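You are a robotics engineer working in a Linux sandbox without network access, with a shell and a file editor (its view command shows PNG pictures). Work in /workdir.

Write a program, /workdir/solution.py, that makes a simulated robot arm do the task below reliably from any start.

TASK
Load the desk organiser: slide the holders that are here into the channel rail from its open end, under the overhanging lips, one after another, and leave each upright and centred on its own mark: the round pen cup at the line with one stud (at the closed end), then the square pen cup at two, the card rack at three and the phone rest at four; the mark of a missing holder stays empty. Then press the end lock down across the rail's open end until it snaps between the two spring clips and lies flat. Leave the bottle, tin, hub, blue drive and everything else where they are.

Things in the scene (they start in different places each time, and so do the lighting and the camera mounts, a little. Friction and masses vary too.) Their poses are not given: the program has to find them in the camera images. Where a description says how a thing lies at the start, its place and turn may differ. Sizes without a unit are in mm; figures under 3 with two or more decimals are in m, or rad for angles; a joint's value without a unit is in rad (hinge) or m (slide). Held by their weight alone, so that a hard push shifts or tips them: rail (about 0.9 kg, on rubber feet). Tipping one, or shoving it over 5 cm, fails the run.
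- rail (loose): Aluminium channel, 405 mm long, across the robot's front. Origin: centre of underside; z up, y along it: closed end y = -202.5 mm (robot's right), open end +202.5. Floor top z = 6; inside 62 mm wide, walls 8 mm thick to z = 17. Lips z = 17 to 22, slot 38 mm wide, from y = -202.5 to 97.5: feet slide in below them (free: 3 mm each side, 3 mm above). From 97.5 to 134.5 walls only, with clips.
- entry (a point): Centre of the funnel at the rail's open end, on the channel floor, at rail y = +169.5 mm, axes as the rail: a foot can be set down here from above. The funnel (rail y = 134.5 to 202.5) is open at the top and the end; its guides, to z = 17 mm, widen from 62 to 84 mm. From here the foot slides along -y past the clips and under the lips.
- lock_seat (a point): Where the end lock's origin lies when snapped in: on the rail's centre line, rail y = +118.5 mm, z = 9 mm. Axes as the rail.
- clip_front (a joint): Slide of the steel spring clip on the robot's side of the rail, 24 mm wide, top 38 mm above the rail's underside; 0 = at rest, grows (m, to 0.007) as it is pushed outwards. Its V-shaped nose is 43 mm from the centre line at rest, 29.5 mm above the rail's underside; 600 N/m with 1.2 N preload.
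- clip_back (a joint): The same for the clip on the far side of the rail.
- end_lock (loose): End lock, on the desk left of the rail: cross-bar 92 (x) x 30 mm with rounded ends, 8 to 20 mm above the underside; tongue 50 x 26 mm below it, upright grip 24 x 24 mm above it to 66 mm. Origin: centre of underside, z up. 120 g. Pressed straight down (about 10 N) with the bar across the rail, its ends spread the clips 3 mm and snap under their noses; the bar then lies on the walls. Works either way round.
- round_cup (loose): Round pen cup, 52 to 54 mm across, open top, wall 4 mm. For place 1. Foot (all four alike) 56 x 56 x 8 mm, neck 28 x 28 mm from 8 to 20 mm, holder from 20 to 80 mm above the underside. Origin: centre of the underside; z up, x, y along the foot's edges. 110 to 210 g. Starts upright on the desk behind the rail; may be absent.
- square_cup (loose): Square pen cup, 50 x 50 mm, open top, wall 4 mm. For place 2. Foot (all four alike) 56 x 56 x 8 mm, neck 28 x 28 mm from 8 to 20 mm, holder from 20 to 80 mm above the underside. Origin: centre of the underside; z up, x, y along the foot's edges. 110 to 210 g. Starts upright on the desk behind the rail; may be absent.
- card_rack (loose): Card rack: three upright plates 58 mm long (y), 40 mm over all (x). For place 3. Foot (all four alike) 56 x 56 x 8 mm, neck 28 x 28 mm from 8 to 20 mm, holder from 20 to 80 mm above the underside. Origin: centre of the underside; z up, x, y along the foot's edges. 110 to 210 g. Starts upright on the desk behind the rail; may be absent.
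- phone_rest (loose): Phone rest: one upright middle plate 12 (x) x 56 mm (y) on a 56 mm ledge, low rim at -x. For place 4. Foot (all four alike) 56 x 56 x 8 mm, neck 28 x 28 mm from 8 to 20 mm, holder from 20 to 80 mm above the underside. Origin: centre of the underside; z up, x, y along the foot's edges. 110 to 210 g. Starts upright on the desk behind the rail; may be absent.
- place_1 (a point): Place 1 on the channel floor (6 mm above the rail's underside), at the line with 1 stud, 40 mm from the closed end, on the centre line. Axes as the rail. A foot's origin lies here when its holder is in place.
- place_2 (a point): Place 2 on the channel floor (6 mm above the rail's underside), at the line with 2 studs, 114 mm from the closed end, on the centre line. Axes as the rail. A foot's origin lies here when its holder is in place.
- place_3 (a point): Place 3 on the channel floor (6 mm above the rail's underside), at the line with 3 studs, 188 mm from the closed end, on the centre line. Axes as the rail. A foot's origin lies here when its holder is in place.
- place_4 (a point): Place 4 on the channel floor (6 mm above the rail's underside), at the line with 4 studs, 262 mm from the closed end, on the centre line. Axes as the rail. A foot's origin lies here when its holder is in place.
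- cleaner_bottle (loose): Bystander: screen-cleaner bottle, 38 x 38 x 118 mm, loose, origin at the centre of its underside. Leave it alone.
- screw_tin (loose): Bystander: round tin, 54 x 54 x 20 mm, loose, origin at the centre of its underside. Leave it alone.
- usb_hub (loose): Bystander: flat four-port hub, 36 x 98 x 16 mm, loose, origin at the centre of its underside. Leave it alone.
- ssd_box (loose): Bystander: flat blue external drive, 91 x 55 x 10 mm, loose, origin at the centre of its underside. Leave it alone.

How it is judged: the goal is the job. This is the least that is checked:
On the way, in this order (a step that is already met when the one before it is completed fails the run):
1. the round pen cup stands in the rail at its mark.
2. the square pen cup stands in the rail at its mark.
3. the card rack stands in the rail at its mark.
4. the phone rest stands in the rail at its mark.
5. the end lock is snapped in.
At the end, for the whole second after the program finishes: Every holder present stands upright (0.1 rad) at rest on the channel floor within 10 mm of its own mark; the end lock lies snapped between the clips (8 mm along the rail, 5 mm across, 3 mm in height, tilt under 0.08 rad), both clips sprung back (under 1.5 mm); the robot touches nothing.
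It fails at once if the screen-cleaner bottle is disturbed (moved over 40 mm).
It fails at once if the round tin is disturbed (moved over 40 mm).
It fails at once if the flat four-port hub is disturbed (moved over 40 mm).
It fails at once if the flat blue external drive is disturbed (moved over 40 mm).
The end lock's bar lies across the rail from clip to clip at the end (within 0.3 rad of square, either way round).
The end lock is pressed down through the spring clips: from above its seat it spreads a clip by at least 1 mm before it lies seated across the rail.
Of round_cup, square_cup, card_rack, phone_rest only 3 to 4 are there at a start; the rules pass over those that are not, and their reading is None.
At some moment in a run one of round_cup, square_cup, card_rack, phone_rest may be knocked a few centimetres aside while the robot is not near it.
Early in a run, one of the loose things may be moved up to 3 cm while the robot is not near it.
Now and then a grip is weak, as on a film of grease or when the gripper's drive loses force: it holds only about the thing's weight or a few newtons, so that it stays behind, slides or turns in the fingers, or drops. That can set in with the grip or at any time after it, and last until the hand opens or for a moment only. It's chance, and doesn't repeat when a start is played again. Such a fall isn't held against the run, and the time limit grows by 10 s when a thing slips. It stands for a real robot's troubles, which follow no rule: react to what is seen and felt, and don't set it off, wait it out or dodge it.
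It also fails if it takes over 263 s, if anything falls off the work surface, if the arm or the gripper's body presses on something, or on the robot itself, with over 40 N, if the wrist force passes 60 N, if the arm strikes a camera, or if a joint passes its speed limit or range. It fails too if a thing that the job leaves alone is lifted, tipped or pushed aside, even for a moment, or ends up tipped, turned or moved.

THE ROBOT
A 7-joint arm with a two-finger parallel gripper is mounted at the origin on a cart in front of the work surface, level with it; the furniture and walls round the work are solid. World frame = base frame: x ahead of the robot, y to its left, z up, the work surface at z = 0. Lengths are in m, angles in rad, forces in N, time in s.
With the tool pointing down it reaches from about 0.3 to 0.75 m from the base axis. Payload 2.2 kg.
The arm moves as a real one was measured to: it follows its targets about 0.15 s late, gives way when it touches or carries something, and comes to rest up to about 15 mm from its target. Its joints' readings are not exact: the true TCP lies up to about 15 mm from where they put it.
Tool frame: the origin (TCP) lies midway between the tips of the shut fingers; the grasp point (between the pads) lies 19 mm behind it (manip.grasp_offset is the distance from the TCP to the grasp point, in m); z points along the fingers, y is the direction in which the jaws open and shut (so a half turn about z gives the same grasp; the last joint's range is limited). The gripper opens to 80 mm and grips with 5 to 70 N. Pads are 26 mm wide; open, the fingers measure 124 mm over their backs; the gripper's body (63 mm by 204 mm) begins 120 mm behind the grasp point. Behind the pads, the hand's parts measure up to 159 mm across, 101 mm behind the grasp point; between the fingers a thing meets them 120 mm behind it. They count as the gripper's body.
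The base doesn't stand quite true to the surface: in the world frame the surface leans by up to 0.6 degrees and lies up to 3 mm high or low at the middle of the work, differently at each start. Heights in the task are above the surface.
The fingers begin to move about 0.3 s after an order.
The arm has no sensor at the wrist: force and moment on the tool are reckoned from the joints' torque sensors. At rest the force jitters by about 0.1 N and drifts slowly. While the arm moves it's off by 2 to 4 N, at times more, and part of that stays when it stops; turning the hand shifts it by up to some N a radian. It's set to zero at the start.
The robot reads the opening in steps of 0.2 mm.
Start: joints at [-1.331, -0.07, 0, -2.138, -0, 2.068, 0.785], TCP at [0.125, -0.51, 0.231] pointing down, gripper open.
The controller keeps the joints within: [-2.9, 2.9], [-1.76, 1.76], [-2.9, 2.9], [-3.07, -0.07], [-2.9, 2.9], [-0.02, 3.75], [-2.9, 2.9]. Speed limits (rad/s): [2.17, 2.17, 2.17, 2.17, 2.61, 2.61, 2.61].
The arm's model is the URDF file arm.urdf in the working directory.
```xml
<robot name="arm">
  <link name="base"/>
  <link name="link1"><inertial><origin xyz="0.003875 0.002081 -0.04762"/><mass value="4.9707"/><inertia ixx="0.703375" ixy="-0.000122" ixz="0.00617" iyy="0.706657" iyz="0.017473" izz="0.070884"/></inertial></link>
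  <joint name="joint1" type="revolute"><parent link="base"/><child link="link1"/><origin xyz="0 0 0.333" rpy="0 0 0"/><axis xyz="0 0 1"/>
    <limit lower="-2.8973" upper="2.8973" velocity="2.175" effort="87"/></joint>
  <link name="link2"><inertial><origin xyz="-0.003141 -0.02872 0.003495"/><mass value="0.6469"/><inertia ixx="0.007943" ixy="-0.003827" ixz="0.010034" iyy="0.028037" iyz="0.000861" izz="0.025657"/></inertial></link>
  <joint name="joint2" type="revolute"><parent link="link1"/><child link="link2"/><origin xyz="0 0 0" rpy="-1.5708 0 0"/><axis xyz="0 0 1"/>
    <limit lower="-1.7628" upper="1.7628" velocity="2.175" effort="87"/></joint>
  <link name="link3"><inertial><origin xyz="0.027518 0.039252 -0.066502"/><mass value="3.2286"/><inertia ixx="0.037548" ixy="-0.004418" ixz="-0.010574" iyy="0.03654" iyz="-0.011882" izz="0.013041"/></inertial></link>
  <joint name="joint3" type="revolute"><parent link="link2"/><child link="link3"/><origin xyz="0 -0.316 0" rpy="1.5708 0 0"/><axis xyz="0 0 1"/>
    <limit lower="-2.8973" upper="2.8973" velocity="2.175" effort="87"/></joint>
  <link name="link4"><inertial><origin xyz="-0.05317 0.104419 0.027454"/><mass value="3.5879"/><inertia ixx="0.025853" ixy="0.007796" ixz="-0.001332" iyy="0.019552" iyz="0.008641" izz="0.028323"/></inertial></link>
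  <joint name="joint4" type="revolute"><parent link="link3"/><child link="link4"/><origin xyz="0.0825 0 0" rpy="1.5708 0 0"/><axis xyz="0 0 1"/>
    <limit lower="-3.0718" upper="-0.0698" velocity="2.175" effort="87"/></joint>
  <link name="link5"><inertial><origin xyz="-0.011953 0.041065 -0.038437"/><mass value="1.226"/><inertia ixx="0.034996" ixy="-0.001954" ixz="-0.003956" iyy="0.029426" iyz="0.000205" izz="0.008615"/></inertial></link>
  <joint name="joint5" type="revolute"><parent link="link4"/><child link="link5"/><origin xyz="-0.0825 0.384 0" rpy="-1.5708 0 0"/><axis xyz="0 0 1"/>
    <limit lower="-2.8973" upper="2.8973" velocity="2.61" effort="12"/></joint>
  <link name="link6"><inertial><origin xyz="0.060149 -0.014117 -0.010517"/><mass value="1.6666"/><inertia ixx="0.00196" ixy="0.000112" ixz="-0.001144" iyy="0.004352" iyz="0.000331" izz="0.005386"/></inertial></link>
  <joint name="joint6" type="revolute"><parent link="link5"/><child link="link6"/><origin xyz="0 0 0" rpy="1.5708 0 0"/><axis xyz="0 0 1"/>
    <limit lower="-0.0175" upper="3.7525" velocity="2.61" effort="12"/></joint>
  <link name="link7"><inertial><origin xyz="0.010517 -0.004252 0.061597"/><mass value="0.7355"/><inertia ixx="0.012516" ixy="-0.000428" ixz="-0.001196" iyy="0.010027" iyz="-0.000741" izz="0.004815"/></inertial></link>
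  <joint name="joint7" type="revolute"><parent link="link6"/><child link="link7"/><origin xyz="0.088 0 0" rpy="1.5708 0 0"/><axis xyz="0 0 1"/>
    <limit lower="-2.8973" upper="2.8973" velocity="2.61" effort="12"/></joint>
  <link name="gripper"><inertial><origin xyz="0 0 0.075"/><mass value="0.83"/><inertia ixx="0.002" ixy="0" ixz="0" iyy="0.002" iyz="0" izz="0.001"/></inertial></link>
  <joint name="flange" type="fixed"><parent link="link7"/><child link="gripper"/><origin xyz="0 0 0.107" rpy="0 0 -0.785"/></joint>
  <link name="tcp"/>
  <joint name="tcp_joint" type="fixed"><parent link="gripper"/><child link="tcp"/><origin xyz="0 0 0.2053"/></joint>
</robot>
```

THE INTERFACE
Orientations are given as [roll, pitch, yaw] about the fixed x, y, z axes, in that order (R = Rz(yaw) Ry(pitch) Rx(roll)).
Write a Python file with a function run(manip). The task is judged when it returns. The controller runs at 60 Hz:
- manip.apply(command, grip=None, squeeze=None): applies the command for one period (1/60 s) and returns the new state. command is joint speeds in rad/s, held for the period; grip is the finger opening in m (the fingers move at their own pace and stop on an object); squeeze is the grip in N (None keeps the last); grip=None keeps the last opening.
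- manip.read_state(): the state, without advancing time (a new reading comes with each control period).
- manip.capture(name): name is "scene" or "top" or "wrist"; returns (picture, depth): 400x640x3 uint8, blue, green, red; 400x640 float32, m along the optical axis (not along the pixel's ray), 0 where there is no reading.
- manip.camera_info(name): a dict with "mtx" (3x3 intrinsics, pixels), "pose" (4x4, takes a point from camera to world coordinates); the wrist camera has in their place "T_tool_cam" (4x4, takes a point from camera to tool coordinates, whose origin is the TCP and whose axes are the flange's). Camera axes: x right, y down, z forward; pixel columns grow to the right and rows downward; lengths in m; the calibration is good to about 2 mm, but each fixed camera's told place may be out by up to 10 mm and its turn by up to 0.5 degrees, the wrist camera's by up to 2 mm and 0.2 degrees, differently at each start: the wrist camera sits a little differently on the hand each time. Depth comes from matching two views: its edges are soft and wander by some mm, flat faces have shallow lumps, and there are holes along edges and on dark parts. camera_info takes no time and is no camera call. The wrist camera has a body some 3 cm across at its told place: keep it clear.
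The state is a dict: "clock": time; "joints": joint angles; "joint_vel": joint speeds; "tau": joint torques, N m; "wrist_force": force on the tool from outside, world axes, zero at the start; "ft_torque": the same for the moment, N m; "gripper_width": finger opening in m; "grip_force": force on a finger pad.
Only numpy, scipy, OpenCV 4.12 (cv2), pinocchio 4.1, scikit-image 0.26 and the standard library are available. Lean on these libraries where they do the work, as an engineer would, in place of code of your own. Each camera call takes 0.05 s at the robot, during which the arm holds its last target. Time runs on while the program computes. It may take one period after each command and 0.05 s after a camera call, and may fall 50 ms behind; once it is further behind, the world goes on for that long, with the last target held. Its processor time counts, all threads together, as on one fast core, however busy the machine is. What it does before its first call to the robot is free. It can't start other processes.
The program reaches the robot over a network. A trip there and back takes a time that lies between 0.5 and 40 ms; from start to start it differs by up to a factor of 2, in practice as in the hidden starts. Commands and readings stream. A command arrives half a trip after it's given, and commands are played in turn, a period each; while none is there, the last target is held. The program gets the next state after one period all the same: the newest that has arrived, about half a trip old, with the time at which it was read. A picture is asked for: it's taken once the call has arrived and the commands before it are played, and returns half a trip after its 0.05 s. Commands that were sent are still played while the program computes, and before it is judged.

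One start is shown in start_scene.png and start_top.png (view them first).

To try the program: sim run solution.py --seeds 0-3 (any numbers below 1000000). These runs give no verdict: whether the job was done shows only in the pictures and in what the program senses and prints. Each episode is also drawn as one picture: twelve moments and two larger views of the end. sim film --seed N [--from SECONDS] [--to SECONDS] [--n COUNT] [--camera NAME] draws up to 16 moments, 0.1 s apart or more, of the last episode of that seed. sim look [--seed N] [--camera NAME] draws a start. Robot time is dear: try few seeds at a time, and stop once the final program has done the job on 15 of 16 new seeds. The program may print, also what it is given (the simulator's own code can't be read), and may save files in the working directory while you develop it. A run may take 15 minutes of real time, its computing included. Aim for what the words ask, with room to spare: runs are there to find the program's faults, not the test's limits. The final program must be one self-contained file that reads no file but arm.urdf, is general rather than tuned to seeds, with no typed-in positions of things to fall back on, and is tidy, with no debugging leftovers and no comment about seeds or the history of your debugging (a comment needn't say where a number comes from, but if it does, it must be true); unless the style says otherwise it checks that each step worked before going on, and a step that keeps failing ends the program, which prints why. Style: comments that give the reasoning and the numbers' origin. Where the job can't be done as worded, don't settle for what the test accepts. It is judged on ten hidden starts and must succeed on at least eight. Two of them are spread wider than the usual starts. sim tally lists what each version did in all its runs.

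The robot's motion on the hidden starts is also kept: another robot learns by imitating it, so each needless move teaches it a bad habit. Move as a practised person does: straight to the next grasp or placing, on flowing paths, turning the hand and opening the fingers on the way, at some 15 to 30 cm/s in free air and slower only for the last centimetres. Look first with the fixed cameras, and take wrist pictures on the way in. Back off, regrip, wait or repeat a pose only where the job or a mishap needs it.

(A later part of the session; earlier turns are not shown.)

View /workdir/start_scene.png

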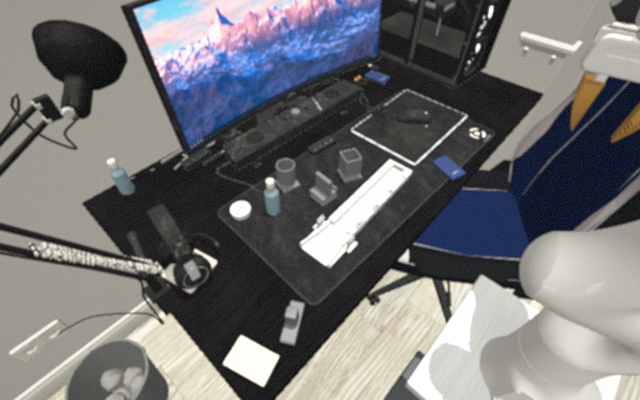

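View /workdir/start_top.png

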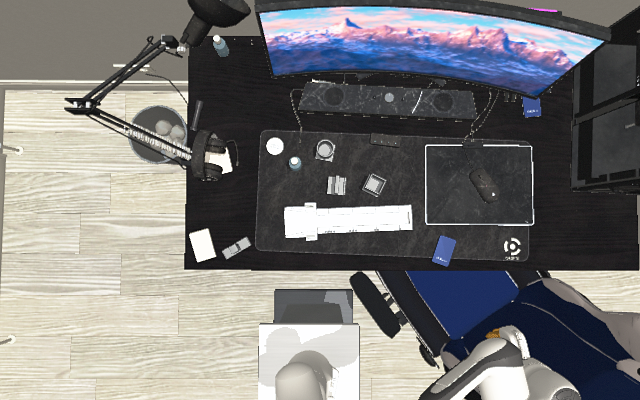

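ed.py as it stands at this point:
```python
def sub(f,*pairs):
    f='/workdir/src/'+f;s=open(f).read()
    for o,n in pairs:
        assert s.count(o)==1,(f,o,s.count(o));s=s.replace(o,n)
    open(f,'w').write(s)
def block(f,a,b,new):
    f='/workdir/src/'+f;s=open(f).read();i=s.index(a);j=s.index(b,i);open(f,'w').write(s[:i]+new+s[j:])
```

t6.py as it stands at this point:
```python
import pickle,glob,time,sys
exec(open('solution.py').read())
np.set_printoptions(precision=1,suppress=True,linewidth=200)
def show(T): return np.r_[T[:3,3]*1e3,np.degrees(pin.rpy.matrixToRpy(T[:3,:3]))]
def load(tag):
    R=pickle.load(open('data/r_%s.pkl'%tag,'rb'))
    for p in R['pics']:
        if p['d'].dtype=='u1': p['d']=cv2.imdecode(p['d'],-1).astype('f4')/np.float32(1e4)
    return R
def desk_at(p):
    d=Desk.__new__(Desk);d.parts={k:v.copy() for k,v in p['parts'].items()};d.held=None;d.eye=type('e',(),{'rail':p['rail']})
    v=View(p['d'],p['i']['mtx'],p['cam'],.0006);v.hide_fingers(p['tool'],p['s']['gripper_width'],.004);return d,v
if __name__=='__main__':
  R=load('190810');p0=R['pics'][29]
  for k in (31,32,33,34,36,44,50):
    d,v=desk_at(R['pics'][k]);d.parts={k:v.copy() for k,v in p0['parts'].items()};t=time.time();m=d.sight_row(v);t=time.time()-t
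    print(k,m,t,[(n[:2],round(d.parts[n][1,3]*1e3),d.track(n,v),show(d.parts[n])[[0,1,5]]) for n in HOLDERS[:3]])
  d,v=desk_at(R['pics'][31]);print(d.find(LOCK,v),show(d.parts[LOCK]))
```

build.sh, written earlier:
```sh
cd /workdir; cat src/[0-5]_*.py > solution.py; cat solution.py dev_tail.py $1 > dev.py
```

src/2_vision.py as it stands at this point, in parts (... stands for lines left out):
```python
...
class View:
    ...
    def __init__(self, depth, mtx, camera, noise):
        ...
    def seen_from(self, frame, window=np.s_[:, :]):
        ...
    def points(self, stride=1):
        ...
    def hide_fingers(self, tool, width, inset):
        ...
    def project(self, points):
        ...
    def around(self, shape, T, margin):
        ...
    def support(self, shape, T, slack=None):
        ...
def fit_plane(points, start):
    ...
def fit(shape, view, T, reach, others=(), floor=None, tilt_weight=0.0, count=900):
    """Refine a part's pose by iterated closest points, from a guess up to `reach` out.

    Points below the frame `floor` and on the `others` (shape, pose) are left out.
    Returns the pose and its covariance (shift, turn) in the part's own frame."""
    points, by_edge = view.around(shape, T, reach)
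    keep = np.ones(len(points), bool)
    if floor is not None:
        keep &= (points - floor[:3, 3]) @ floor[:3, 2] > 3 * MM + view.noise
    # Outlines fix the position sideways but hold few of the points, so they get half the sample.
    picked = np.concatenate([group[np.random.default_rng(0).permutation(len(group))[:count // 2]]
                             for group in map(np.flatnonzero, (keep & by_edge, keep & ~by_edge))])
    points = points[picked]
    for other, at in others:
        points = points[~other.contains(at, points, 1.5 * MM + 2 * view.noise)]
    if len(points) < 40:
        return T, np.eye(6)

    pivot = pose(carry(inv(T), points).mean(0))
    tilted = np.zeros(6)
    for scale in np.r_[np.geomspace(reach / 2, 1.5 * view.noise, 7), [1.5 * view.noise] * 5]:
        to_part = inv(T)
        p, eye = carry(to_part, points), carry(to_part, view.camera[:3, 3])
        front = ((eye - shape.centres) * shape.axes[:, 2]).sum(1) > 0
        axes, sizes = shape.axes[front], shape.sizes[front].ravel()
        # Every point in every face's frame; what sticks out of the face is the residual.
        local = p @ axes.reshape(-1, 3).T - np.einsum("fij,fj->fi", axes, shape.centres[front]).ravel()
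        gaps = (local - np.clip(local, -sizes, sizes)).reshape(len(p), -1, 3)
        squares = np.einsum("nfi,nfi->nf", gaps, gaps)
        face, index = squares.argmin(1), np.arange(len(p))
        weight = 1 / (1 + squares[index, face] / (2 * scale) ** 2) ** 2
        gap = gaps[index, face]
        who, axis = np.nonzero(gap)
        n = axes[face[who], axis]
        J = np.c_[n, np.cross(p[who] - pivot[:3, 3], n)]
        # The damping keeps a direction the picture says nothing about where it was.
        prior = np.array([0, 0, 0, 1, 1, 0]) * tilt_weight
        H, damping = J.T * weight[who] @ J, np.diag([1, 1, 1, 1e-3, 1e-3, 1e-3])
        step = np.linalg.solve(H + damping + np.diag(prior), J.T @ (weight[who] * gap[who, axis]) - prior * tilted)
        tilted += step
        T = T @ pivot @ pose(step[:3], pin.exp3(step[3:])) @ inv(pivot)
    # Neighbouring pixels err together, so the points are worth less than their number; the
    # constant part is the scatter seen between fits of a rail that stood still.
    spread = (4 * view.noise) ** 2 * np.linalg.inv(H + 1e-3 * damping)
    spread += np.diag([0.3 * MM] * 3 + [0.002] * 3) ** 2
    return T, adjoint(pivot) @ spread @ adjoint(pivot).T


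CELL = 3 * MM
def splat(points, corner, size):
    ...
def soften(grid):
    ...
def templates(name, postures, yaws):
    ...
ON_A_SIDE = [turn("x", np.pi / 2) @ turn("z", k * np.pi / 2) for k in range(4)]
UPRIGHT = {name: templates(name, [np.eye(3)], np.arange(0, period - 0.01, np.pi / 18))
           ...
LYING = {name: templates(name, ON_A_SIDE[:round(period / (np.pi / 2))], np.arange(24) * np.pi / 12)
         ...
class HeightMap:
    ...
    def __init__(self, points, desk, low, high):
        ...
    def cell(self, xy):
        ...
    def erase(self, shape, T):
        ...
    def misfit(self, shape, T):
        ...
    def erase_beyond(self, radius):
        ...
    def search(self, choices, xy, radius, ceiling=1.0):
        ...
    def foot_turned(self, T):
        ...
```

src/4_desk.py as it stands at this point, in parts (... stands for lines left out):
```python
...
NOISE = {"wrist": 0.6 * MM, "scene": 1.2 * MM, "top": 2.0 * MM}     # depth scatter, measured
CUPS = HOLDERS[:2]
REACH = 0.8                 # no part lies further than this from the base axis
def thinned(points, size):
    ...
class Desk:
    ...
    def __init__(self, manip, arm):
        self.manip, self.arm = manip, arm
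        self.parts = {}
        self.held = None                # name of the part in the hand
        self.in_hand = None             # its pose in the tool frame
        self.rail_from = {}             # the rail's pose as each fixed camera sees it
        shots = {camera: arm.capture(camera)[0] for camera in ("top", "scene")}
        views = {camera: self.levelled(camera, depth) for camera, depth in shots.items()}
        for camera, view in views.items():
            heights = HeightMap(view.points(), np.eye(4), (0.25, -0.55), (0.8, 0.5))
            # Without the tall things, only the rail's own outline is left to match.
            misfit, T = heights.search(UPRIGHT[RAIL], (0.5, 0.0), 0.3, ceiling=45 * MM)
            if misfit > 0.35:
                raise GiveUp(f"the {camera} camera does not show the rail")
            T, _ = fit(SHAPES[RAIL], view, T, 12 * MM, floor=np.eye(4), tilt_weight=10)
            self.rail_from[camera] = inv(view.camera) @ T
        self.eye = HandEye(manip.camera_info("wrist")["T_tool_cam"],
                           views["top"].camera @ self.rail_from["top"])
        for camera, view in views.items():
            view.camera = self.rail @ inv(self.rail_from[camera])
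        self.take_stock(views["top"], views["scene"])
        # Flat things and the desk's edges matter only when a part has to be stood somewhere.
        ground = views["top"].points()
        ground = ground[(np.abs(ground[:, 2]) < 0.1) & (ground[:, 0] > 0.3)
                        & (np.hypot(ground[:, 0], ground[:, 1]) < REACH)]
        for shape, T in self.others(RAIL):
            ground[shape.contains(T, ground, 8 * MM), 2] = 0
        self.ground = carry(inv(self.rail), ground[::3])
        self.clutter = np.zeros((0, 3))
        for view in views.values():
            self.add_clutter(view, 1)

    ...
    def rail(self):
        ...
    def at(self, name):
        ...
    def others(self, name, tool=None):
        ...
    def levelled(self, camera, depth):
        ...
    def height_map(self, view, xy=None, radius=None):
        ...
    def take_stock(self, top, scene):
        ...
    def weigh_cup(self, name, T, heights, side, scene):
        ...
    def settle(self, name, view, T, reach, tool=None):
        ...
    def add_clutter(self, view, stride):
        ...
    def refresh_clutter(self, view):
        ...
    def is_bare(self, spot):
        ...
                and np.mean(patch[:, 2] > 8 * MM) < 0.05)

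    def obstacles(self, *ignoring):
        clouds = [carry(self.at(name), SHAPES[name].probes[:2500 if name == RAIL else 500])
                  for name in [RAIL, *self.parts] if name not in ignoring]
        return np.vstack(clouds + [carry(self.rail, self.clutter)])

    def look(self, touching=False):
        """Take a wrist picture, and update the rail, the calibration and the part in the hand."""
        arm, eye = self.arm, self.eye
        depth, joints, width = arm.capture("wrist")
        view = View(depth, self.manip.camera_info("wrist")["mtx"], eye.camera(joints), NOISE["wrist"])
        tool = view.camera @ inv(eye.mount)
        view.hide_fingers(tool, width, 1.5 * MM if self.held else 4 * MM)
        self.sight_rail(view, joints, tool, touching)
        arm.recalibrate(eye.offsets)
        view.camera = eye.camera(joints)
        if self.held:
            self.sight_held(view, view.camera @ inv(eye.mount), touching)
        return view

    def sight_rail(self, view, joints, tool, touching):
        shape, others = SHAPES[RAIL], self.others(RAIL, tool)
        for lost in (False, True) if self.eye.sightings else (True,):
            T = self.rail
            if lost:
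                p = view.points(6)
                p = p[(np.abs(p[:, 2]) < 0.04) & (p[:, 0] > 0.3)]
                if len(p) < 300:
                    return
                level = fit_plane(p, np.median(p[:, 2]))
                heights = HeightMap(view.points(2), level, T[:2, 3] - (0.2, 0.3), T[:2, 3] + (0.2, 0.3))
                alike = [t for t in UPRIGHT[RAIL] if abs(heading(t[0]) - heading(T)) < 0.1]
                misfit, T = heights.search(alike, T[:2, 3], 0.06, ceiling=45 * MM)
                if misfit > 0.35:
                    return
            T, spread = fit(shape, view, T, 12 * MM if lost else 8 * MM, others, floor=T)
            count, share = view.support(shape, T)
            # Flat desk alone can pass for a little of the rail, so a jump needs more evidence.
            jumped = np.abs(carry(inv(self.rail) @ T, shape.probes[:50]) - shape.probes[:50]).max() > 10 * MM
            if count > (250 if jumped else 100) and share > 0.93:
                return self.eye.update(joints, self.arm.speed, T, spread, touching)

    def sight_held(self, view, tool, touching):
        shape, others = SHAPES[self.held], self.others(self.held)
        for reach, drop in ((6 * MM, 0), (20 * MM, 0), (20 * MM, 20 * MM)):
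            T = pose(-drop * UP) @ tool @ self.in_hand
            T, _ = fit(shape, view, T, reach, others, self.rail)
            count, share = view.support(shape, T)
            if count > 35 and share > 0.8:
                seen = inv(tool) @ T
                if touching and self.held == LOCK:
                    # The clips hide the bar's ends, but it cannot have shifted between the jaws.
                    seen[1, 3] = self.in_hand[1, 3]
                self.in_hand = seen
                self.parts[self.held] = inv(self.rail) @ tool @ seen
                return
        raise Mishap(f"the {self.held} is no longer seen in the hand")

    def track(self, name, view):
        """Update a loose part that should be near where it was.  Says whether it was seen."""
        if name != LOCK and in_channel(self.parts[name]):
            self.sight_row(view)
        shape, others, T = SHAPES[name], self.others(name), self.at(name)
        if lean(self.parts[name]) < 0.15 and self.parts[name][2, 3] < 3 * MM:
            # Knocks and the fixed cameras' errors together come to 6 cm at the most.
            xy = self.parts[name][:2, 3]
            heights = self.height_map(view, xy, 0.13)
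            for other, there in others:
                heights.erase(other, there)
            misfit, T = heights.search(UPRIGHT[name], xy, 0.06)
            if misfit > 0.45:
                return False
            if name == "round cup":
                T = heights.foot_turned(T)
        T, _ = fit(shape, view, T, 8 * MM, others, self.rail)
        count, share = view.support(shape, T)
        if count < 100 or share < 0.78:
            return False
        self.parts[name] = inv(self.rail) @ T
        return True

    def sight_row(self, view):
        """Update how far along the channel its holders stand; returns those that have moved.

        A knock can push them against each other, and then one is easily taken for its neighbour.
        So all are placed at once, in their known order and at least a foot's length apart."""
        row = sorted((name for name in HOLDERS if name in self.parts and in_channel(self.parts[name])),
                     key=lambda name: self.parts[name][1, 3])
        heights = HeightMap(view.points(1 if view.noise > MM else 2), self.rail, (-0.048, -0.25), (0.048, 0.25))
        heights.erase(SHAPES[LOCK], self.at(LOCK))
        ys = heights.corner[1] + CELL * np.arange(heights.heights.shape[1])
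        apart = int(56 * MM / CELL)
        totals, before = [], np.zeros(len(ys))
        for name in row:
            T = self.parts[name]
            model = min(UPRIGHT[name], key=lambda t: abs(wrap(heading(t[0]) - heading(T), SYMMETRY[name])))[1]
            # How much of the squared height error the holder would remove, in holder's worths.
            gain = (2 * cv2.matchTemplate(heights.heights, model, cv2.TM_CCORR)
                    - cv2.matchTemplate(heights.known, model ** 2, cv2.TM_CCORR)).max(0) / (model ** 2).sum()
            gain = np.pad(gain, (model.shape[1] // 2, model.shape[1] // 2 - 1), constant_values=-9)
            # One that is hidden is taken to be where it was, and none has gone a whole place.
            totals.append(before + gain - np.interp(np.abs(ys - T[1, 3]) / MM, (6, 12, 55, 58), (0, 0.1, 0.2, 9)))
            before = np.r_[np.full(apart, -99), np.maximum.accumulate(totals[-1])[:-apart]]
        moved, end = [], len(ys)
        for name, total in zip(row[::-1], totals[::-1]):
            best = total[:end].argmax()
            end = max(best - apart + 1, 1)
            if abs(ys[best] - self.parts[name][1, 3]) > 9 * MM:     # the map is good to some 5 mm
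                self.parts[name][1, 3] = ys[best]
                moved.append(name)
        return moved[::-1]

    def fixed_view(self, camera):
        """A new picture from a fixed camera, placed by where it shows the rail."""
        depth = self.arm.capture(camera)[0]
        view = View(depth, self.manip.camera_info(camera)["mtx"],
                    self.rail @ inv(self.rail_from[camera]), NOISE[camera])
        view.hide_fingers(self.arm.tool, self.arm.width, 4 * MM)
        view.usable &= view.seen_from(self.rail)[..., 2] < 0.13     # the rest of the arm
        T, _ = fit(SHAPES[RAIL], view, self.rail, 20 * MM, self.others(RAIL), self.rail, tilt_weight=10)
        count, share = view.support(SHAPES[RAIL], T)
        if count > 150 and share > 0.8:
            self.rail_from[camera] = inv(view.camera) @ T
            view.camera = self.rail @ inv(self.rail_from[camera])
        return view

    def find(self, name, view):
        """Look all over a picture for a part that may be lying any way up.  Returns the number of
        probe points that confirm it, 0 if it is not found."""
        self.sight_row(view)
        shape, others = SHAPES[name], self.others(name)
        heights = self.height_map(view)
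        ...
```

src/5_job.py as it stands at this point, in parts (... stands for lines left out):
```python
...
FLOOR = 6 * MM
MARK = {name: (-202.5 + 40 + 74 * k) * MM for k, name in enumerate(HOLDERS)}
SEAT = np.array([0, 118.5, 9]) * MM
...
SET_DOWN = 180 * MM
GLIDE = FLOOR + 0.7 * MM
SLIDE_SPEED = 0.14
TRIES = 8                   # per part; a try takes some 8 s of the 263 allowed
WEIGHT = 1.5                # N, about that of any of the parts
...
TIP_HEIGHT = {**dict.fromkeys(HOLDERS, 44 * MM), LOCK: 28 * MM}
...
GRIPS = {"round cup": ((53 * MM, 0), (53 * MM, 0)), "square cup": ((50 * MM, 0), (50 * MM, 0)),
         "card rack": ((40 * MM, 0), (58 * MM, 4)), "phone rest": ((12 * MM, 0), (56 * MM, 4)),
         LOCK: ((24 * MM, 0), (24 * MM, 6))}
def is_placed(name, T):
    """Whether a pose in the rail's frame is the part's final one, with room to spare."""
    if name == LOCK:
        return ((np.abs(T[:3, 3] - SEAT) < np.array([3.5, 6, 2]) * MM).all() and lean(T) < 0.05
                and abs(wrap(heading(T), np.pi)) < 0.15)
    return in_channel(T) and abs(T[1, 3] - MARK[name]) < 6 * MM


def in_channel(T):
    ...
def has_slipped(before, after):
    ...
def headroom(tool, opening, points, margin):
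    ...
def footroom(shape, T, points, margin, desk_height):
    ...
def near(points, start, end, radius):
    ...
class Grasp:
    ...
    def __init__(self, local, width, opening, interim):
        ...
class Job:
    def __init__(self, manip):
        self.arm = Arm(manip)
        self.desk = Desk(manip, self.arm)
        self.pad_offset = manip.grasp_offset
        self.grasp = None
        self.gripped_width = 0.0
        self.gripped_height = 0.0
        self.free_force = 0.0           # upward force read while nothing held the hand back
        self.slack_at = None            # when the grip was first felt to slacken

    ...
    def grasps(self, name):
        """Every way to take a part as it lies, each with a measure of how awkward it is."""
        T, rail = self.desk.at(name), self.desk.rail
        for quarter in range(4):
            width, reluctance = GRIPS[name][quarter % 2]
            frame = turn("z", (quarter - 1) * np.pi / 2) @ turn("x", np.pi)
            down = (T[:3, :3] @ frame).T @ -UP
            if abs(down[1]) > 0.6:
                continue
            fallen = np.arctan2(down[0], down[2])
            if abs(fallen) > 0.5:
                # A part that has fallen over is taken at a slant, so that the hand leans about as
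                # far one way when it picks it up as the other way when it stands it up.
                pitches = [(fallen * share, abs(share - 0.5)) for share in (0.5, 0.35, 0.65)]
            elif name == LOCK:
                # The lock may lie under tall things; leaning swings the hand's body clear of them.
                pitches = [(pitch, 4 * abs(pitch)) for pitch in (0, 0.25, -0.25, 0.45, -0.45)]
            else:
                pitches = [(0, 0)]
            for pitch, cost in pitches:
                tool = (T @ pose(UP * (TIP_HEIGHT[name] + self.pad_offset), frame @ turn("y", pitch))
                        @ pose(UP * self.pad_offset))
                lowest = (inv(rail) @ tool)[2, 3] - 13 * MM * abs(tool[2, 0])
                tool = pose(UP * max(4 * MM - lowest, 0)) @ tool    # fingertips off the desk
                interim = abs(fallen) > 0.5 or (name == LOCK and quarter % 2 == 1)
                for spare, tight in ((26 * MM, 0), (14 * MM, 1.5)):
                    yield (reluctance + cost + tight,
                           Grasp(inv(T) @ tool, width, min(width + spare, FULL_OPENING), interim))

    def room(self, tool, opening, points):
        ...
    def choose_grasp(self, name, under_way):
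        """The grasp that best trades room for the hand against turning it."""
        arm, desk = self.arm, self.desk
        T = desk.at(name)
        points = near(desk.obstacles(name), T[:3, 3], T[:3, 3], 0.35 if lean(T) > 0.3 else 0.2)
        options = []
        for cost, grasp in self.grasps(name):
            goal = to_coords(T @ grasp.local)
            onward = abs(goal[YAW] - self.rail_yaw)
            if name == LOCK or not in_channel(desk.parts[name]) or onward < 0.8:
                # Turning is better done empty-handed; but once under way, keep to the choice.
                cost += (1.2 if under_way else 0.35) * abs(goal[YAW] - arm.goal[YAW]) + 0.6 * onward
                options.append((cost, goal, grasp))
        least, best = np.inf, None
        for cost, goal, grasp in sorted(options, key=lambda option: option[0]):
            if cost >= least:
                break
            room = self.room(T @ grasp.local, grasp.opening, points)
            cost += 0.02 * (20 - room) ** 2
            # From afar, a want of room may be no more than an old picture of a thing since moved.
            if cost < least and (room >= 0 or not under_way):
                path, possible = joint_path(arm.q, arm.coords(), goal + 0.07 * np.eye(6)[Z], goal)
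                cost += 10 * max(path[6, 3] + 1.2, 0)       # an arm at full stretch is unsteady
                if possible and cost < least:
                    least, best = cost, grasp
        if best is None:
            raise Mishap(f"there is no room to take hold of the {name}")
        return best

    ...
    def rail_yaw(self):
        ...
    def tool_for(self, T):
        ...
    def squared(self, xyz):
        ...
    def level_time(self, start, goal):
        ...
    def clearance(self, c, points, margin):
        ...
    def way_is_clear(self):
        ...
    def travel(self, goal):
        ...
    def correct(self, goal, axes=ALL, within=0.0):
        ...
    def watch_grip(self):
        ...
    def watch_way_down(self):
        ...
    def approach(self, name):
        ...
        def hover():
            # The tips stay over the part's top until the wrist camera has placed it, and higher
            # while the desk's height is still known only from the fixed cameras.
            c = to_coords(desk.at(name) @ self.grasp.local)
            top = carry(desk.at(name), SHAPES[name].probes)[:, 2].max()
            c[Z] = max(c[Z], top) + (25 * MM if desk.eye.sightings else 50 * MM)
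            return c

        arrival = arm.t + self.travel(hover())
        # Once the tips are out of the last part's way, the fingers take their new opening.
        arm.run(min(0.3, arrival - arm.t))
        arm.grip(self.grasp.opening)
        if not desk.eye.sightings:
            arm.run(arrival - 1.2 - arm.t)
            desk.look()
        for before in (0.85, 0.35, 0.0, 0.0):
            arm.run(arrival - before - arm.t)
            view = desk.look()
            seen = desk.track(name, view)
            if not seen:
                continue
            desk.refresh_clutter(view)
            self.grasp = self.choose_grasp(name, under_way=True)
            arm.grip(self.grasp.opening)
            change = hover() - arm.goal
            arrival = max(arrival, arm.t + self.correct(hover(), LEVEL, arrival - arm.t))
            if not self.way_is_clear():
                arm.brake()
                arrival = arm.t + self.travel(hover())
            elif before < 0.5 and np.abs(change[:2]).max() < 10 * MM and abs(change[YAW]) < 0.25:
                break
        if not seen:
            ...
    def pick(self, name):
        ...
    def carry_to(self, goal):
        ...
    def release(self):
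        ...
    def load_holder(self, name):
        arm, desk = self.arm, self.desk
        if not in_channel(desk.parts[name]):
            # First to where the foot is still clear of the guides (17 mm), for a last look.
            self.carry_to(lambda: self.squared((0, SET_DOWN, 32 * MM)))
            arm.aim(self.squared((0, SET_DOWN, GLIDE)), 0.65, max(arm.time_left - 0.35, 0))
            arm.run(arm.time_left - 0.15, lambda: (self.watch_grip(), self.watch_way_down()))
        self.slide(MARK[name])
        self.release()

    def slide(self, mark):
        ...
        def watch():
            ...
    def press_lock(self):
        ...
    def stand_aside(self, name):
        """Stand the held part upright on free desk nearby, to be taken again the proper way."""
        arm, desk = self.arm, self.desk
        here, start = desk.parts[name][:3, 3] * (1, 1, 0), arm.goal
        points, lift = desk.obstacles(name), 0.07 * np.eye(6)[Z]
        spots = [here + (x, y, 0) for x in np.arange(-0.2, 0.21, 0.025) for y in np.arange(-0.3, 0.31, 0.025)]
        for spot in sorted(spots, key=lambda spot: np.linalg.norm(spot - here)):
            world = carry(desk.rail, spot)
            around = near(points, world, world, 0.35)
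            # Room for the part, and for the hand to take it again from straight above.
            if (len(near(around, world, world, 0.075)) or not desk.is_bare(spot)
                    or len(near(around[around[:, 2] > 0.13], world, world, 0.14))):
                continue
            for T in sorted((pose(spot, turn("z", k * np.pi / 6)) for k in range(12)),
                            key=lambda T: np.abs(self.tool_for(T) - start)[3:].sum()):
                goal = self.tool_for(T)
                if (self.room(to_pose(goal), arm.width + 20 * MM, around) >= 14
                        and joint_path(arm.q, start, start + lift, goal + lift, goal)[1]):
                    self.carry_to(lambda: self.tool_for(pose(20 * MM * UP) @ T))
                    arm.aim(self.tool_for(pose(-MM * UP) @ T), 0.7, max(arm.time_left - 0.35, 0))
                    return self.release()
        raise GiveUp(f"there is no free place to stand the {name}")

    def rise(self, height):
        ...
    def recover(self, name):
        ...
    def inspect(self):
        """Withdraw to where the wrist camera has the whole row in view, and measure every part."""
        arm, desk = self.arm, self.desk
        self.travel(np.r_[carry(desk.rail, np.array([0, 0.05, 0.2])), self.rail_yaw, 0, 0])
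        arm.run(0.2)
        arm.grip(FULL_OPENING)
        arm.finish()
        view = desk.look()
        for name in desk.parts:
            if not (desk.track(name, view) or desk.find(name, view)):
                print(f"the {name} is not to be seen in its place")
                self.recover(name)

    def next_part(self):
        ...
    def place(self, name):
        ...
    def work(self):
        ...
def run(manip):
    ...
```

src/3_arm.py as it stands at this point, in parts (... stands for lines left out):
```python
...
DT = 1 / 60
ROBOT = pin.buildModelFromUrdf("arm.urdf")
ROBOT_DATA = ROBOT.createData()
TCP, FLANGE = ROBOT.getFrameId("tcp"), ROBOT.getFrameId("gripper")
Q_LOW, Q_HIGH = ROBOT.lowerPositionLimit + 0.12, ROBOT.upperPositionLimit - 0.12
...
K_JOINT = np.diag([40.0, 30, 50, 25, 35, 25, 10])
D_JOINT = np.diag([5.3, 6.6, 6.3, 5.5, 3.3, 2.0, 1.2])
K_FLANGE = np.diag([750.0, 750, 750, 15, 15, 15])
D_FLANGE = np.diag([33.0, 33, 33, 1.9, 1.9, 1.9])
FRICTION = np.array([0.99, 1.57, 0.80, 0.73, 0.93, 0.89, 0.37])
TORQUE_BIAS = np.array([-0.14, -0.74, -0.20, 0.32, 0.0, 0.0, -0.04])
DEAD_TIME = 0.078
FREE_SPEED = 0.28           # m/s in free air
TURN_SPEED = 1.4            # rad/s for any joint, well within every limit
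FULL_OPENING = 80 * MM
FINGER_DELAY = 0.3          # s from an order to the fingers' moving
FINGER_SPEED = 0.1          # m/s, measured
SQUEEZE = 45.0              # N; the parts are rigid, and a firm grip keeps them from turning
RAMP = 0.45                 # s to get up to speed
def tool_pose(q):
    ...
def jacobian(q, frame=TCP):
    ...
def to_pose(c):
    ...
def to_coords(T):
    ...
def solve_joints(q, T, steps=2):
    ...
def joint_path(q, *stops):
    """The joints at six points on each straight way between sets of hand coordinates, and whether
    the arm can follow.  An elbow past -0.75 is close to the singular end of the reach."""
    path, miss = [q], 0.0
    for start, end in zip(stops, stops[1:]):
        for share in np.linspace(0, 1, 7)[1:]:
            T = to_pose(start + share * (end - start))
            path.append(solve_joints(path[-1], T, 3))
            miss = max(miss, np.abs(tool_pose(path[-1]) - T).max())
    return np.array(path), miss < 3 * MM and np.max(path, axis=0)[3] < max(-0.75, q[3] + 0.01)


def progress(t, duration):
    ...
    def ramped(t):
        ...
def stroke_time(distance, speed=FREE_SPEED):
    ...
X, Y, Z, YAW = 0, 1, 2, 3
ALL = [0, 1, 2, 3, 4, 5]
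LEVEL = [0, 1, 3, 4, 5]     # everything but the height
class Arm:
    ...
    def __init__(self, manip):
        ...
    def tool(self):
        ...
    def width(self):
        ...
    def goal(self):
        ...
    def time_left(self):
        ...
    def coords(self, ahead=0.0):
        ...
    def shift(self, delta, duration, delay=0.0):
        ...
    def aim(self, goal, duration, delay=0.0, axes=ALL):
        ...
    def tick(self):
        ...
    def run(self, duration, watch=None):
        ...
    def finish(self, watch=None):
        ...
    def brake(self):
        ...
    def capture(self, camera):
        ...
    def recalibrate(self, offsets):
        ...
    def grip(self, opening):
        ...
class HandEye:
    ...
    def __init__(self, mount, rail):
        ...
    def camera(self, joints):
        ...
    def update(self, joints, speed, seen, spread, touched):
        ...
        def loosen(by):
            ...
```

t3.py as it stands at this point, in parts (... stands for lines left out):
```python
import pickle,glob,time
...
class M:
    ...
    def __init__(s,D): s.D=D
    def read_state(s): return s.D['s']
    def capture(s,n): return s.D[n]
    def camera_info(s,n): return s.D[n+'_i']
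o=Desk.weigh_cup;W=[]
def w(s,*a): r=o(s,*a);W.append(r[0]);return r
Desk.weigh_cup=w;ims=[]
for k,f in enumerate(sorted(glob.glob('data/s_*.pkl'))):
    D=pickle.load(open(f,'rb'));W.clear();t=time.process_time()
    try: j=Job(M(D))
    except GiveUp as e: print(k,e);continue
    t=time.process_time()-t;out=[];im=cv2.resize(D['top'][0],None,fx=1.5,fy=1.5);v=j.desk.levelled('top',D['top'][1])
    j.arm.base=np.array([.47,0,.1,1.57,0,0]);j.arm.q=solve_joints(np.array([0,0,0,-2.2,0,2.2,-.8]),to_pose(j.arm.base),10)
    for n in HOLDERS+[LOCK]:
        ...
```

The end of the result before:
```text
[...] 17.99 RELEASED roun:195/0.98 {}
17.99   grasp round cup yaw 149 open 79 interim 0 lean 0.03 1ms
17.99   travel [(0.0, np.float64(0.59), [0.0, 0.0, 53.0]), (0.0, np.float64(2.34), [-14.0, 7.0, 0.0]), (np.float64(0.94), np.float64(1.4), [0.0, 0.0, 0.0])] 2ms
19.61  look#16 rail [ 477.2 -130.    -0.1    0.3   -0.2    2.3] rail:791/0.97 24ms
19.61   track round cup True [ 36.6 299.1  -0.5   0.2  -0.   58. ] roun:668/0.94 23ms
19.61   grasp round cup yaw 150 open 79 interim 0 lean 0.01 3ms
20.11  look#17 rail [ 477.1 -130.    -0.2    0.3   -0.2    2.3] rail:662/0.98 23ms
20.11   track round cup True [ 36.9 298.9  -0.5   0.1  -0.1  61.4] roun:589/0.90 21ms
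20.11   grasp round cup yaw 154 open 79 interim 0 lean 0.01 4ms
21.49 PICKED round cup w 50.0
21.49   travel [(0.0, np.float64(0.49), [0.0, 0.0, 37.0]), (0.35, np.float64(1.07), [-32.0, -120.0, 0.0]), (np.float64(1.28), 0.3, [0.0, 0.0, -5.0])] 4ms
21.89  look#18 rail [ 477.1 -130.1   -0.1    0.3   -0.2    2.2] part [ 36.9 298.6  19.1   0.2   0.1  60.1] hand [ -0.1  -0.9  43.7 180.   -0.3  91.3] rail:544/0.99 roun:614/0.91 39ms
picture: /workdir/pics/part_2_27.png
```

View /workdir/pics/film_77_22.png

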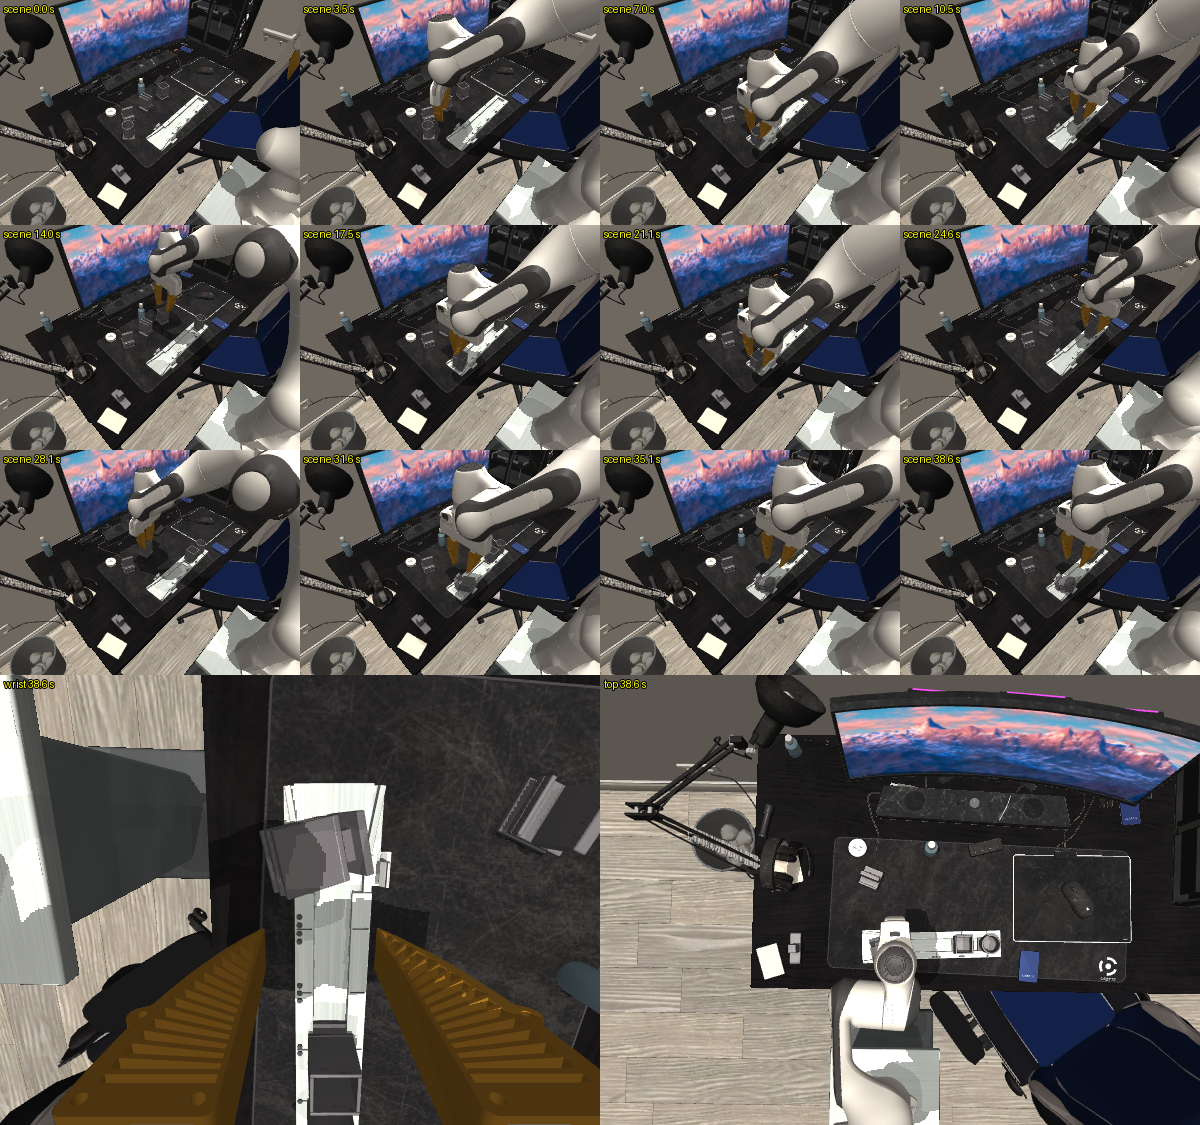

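```bash
cd /workdir; grep " row \[.[a-z]\|track.*False" data/r_{67017593,989349656}.txt | cut -c1-150; python3 - <<'E'
from ed import *
sub('2_vision.py',("        local = p @ axes.reshape(-1, 3).T - np.einsum(\"fij,fj->fi\", axes, shape.centres[front]).ravel()\n",
"        origins = np.einsum(\"fij,fj->fi\", axes, shape.centres[front]).ravel()\n        local = (p @ axes.reshape(-1, 3).T - origins).astype(np.float32)\n"),
("sizes = shape.axes[front], shape.sizes[front].ravel()","sizes = shape.axes[front], shape.sizes[front].ravel().astype(np.float32)"),
("local - np.clip(local, -sizes, sizes)","local - np.minimum(np.maximum(local, -sizes), sizes)"),
('squares = np.einsum("nfi,nfi->nf", gaps, gaps)','squares = gaps[..., 0] ** 2 + gaps[..., 1] ** 2 + gaps[..., 2] ** 2'))
block('4_desk.py','    def look(','    def sight_held','''    def look(self, touching=False):
        """Take a wrist picture, and update the rail, the calibration and the part in the hand."""
        arm, eye = self.arm, self.eye
        depth, joints, width = arm.capture("wrist")
        view = View(depth, self.manip.camera_info("wrist")["mtx"], eye.camera(joints), NOISE["wrist"])
        tool = view.camera @ inv(eye.mount)
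        view.hide_fingers(tool, width, 1.5 * MM if self.held else 4 * MM)
        self.sight_rail(view, joints, self.others(RAIL, tool), touching)
        arm.recalibrate(eye.offsets)
        view.camera = eye.camera(joints)
        if self.held:
            self.sight_held(view, view.camera @ inv(eye.mount), touching)
        return view

    def search_rail(self, view):
        """The rail's rough pose in a picture, if it is within 6 cm of where it is expected."""
        p = view.points(6)
        p = p[(np.abs(p[:, 2]) < 0.04) & (p[:, 0] > 0.3)]
        if len(p) < 300:
            return None
        xy = self.rail[:2, 3]
        heights = HeightMap(view.points(1 if view.noise > MM else 2), fit_plane(p, np.median(p[:, 2])),
                            xy - (0.18, 0.29), xy + (0.18, 0.29))
        alike = [t for t in UPRIGHT[RAIL] if abs(heading(t[0]) - heading(self.rail)) < 0.12]
        misfit, T = heights.search(alike, xy, 0.06, ceiling=45 * MM)
        return T if misfit < 0.5 else None

    def sight_rail(self, view, joints, others, touching):
        shape, known = SHAPES[RAIL], self.eye.sightings > 0
        for lost in (False, True) if known else (True,):
            T = self.search_rail(view) if lost else self.rail
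            if T is None:
                return
            T, spread = fit(shape, view, T, 12 * MM if lost else 8 * MM, others, floor=T)
            count, share = view.support(shape, T)
            moved = np.abs(carry(inv(self.rail) @ T, shape.probes[:50]) - shape.probes[:50]).max(0)
            jumped = known and moved.max() > 10 * MM
            # Flat desk can pass for a little of the rail's floor, but not at the rail's height.
            if share > 0.92 and count > (140 if jumped else 90) and not (jumped and moved[2] > 5 * MM):
                break
            if not lost:
                self.rail_in_doubt = share < 0.85 and count > 40
                if not self.rail_in_doubt:
                    return                              # too little of it is in view
        else:
            return
        before, self.rail_in_doubt = self.rail, False
        self.eye.update(joints, self.arm.speed, T, spread, touching)
        if jumped:
            # The rail itself was moved: what lies on the desk did not go with it.
            back = inv(self.rail) @ before
            self.clutter, self.ground = carry(back, self.clutter), carry(back, self.ground)
            self.parts = {name: T if in_channel(T) else back @ T for name, T in self.parts.items()}

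''')
block('4_desk.py','    def fixed_view','    def find(','''    def fixed_view(self, camera):
        """A new picture from a fixed camera, placed by where it shows the rail."""
        view = self.levelled(camera, self.arm.capture(camera)[0])
        view.usable &= view.seen_from(np.eye(4))[..., 2] < 0.13     # leaves out the arm
        T = self.search_rail(view)
        if T is None:
            view.usable[:] = False                      # it cannot be placed, so it says nothing
            return view
        others = [(SHAPES[name], T @ local) for name, local in self.parts.items()]
        T, _ = fit(SHAPES[RAIL], view, T, 12 * MM, others, np.eye(4), tilt_weight=10)
        view.camera = self.rail @ inv(T) @ view.camera
        view.hide_fingers(self.arm.tool, self.arm.width, 4 * MM)
        return view

''')
sub('4_desk.py',("        self.rail_from = {}             # the rail's pose as each fixed camera sees it\n","        self.rail_in_doubt = False      # a picture showed that it is not where it was\n"),
('''        for camera, view in views.items():
            heights''','''        rails = {}
        for camera, view in views.items():
            heights'''),
('''            T, _ = fit(SHAPES[RAIL], view, T, 12 * MM, floor=np.eye(4), tilt_weight=10)
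            self.rail_from[camera] = inv(view.camera) @ T
        self.eye = HandEye(manip.camera_info("wrist")["T_tool_cam"],
                           views["top"].camera @ self.rail_from["top"])
        for camera, view in views.items():
            view.camera = self.rail @ inv(self.rail_from[camera])
''','''            rails[camera], _ = fit(SHAPES[RAIL], view, T, 12 * MM, floor=np.eye(4), tilt_weight=10)
        self.eye = HandEye(manip.camera_info("wrist")["T_tool_cam"], rails["top"])
        views["scene"].camera = rails["top"] @ inv(rails["scene"]) @ views["scene"].camera
'''))
sub('5_job.py',("for share in (0.5, 0.35, 0.65)]","for share in (0.5, 0.35, 0.65, 0.8)]"),
('''            view = desk.look()
            seen = desk.track(name, view)
            if not seen:
                continue
''','''            # The ticks between the steps keep the arm fed with commands while they are computed.
            view = desk.look()
            arm.tick()
            seen = desk.track(name, view)
            if not seen:
                continue
            arm.tick()
'''),
('''        if name == LOCK:
            desk.sight_row(desk.fixed_view("top"))
''','''        if name == LOCK and not self.row_checked:
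            self.row_checked = True
            desk.sight_row(desk.fixed_view("top"))
'''),("        self.slack_at = None            #","        self.row_checked = False        # by the top camera, since a holder was last moved\n        self.slack_at = None            #"),
("        self.slide(MARK[name])\n","        self.row_checked = False\n        self.slide(MARK[name])\n"),
('''        desk.look()
        self.correct(goal())
''','''        desk.look()
        if desk.rail_in_doubt:
            arm.brake()
            self.rise(arm.goal[Z] + 0.08)
            arm.finish(self.watch_grip)
            desk.look()
            if desk.rail_in_doubt:
                raise GiveUp("the rail is not where it was, and cannot be found again")
        if np.linalg.norm((goal() - arm.goal)[:2]) > 8 * MM or goal()[Z] < arm.goal[Z] - 0.02:
            # Too far out for a correction on the way down: stop short, and come in afresh.
            arm.brake()
            self.travel(goal())
            arm.run(arm.time_left - 0.3, self.watch_grip)
            desk.look()
        self.correct(goal())
'''))
sub('3_arm.py',("    return np.array(path), miss < 3 * MM and np.max(path, axis=0)[3] < max(-0.75, q[3] + 0.01)","    path = np.array(path)\n    return path, miss < 3 * MM and -2.9 < path[1:, 3].min() and path[1:, 3].max() < -0.75"),
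("An elbow past -0.75 is close to the singular end of the reach.","The elbow must neither be all but straight nor fold the arm onto itself."))
E
sh build.sh; cat > t10.py <<'E'
from t6 import *
exec("class M"+open('t3.py').read().split("class M")[1].split("o=Desk")[0])
rng=np.random.default_rng(0);res=[]
class Ok(Exception): pass
def ct(self,g): raise Ok(g())
Job.carry_to=ct
for f in sorted(glob.glob('data/s_*.pkl'))[:10]:
    j=Job(M(pickle.load(open(f,'rb'))));d=j.desk;arm=j.arm
    for n in HOLDERS: d.parts[n]=pose((0,MARK[n],FLOOR))
    for k in range(8):
        name=['card rack','round cup','phone rest',LOCK][k%4];keep=d.parts[name]
        T=LYING[name][rng.integers(len(LYING[name]))][0];xy=(rng.uniform(.1,.2),rng.uniform(-.1,.2)) if k<4 else (0,.18)
        d.parts[name]=pose((*xy,0 if k<4 else .017))@T;d.held=None
        arm.base=np.r_[d.at(name)[:2,3],.15,1.57,0,0];arm.q=solve_joints(np.array([0,0,0,-2.2,0,2.2,-.8]),to_pose(arm.base),10)
        try:
            g=j.choose_grasp(name,True);tool=d.at(name)@g.local;c=to_coords(tool);arm.q=joint_path(arm.q,arm.base,c)[0][-1];arm.base=c;arm.state=dict(arm.state,joints=arm.q,gripper_width=g.width)
            d.held=name;d.in_hand=inv(g.local);t=time.time();j.stand_aside(name)
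        except Ok as e: r='ok lean %.2f->%.2f T %.1f %.2fs'%(np.linalg.norm(c[4:]),np.linalg.norm(e.args[0][4:]),j.level_time(c,e.args[0]),time.time()-t)
        except (Mishap,GiveUp) as e: r='!!'+str(e)+str(d.at(name)[:3,2].round(2)*10)+str(d.at(name)[:2,3]*100)
        print(name,k>3,r);d.parts[name]=keep
E
python3 t10.py | sort | awk '/!!/{print;next}{n++; if(n%5==0)print}END{print n}'
```

```text
data/r_67017593.txt:7.52   track round cup False [ -0.3 176.5  45.1  -0.1   0.5  90.1] roun:220/0.34 16ms
data/r_67017593.txt:31.91   row ['square cup'] {'ca': -16, 'ro': -162, 'sq': -100} rail:482/0.83 16ms
data/r_67017593.txt:41.40   track end lock False [ 21.4 209.4  60.2  -1.6  -0.3  18.2] end :0/0.00 1ms
data/r_989349656.txt:6.42   track round cup False [48.8 57.2 60.  -0.4 -0.4 64. ] roun:0/0.00 1ms
data/r_989349656.txt:30.36   track phone rest False [ 26.5 189.9  39.   -0.2   0.3 163.2] phon:94/0.17 4ms
data/r_989349656.txt:40.23   row ['phone rest'] {'ph': 41, 'ca': -15, 'ro': -164} rail:481/0.79 16ms
data/r_989349656.txt:41.03   track phone rest False [  -0.5   41.     6.    -0.    -0.  -179.6] phon:165/0.75 8ms
data/r_989349656.txt:45.09   track end lock False [-49.3 338.9  -2.8  -0.4  -0.   38.1]  9ms
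data/r_989349656.txt:55.67   row ['card rack'] {'ph': 59, 'en': 119, 'ca': -25, 'ro': -164}  3ms
card rack False !!there is no room to take hold of the card rack[-1.1  9.9  0. ][59.9 20.6]
card rack False !!there is no room to take hold of the card rack[-8.6 -5.1 -0. ][71.3 16.9]
card rack False ok lean 0.31->1.26 T 5.9 0.06s
card rack True ok lean 0.31->1.26 T 2.5 0.06s
card rack True ok lean 0.79->0.79 T 4.1 0.02s
end lock False !!there is no free place to stand the end lock[-9.9 -1.4  0. ][66.8  8.6]
end lock False ok lean 0.31->1.26 T 2.3 0.09s
end lock False ok lean 0.79->0.79 T 2.1 0.01s
end lock True ok lean 0.55->1.02 T 3.8 0.02s
end lock True ok lean 0.79->0.79 T 4.0 0.04s
phone rest False !!there is no room to take hold of the phone rest[-0.1 10.   0. ][65.2 -7.1]
phone rest False ok lean 0.31->1.26 T 3.1 0.04s
phone rest False ok lean 0.55->1.02 T 9.5 0.03s
phone rest True !!there is no free place to stand the phone rest[-9.9 -1.1  0. ][49.9 21.6]
phone rest True ok lean 0.31->1.26 T 4.2 0.04s
phone rest True ok lean 0.79->0.79 T 4.2 0.05s
round cup False !!there is no room to take hold of the round cup[-5.9  8.1  0. ][68.7 12.7]
round cup False ok lean 0.55->1.02 T 2.1 0.04s
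round cup True ok lean 0.31->1.26 T 16.3 0.04s
round cup True ok lean 0.79->0.79 T 3.4 0.03s
74
```

```bash
cd /workdir; python3 - <<'E'
from ed import *
sub('5_job.py',("and joint_path(arm.q, start, start + lift, goal + lift, goal)[1]):","and joint_path(arm.q, start, start + lift, goal + lift, goal)[1]\n                        and self.level_time(start, goal) < 5):      # else it skirts a singularity"),
("                cost += 10 * max(path[6, 3] + 1.2, 0)       # an arm at full stretch is unsteady\n","                # An arm at full stretch is unsteady, and one near a singularity is slow.\n                cost += 10 * max(path[6, 3] + 1.2, 0) + 5 * max(np.abs(np.diff(path, axis=0)).max() - 0.7, 0)\n"))
block('4_desk.py','    def track(','    def sight_row','''    def confirm(self, name, view, T, reaches, least=0.78):
        """Fit a part from a guess, and note its pose if the picture bears it out."""
        shape, others = SHAPES[name], self.others(name)
        for reach in reaches:
            T, _ = fit(shape, view, T, reach, others, self.rail)
        count, share = view.support(shape, T)
        if count < 100 or share < least:
            return False
        self.parts[name] = inv(self.rail) @ T
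        return True

    def track(self, name, view):
        """Update a part that should be near where it was.  Says whether it was seen."""
        T = self.at(name)
        if name != LOCK and in_channel(self.parts[name]):
            if self.confirm(name, view, T, (14 * MM, 6 * MM), least=0.86):
                return True
            self.sight_row(view)
            return self.confirm(name, view, self.at(name), (14 * MM, 6 * MM))
        if lean(self.parts[name]) < 0.15 and self.parts[name][2, 3] < 3 * MM:
            # Knocks and the fixed cameras' errors together come to 6 cm at the most.
            xy = self.parts[name][:2, 3]
            heights = self.height_map(view, xy, 0.14)
            for other, there in self.others(name):
                heights.erase(other, there)
            misfit, T = heights.search(UPRIGHT[name], xy, 0.065)
            if misfit > 0.45:
                return False
            if name == "round cup":
                T = heights.foot_turned(T)
        return self.confirm(name, view, T, (8 * MM,))

''')
E
sh build.sh; cat > t11.py <<'E'
from t6 import *
from collections import defaultdict
E=defaultdict(list)
for tag in '944458661 989349656 990679751 31044295 28141457 80723506 67017593'.split():
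    R=load(tag);p=[p for p in R['pics'] if 'cam' in p][-1];d,v=desk_at(p);base={k:x.copy() for k,x in d.parts.items()}
    for n in base: d.track(n,v)
    ref={k:x.copy() for k,x in d.parts.items()}
    for n in HOLDERS:
        if n not in base: continue
        for dy in (0,-8,8,-12,12,-17,17,-30,30):
            d.parts={k:x.copy() for k,x in base.items()};d.parts[n][1,3]+=dy*MM
            ok=[d.track(m,v) for m in base];err=max(abs(d.parts[m][1,3]-ref[m][1,3]) for m in base)*1e3
            E[n,dy].append('%.0f%s'%(err,'' if all(ok) else '!'))
for k in sorted(E): print(k,*E[k])
E
python3 t11.py
```

```text
('card rack', -30) 0 0 0 0 0 0 0
('card rack', -17) 0 0 0 0 0 0 0
('card rack', -12) 0 0 0 0 0 0 0
('card rack', -8) 0 0 0 0 0 0 0
('card rack', 0) 0 0 0 0 0 0 0
('card rack', 8) 0 0 0 0 0 0 0
('card rack', 12) 0 0 0 0 0 0 0
('card rack', 17) 0 0 0 0 0 0 0
('card rack', 30) 0 0 0 0 0 0 0
('phone rest', -30) 0 0 0 0 0 0
('phone rest', -17) 0 0 2 0 0 0
('phone rest', -12) 0 0 0 0 0 0
('phone rest', -8) 0 0 0 0 0 0
('phone rest', 0) 0 0 0 0 0 0
('phone rest', 8) 0 0 0 0 0 0
('phone rest', 12) 0 0 0 0 0 0
('phone rest', 17) 0 0 0 0 0 0
('phone rest', 30) 0 0 0 0 0 0
('round cup', -30) 30! 31! 27! 29! 29! 30! 30!
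('round cup', -17) 0 0 0 0 0 0 0
('round cup', -12) 0 0 0 0 0 0 0
('round cup', -8) 0 0 0 0 0 0 0
('round cup', 0) 0 0 0 0 0 0 0
('round cup', 8) 0 0 0 0 0 0 0
('round cup', 12) 0 0 0 0 0 0 0
('round cup', 17) 0 0 0 0 0 0 0
('round cup', 30) 0 0 0 0 0 0 0
('square cup', -30) 0 0 0 0 0 0
('square cup', -17) 0 0 0 0 0 0
('square cup', -12) 0 0 0 0 0 0
('square cup', -8) 0 0 0 0 0 0
('square cup', 0) 0 0 0 0 0 0
('square cup', 8) 0 0 0 0 0 0
('square cup', 12) 0 0 0 0 0 0
('square cup', 17) 0 0 0 0 0 0
('square cup', 30) 0 0 0 0 0 0
```

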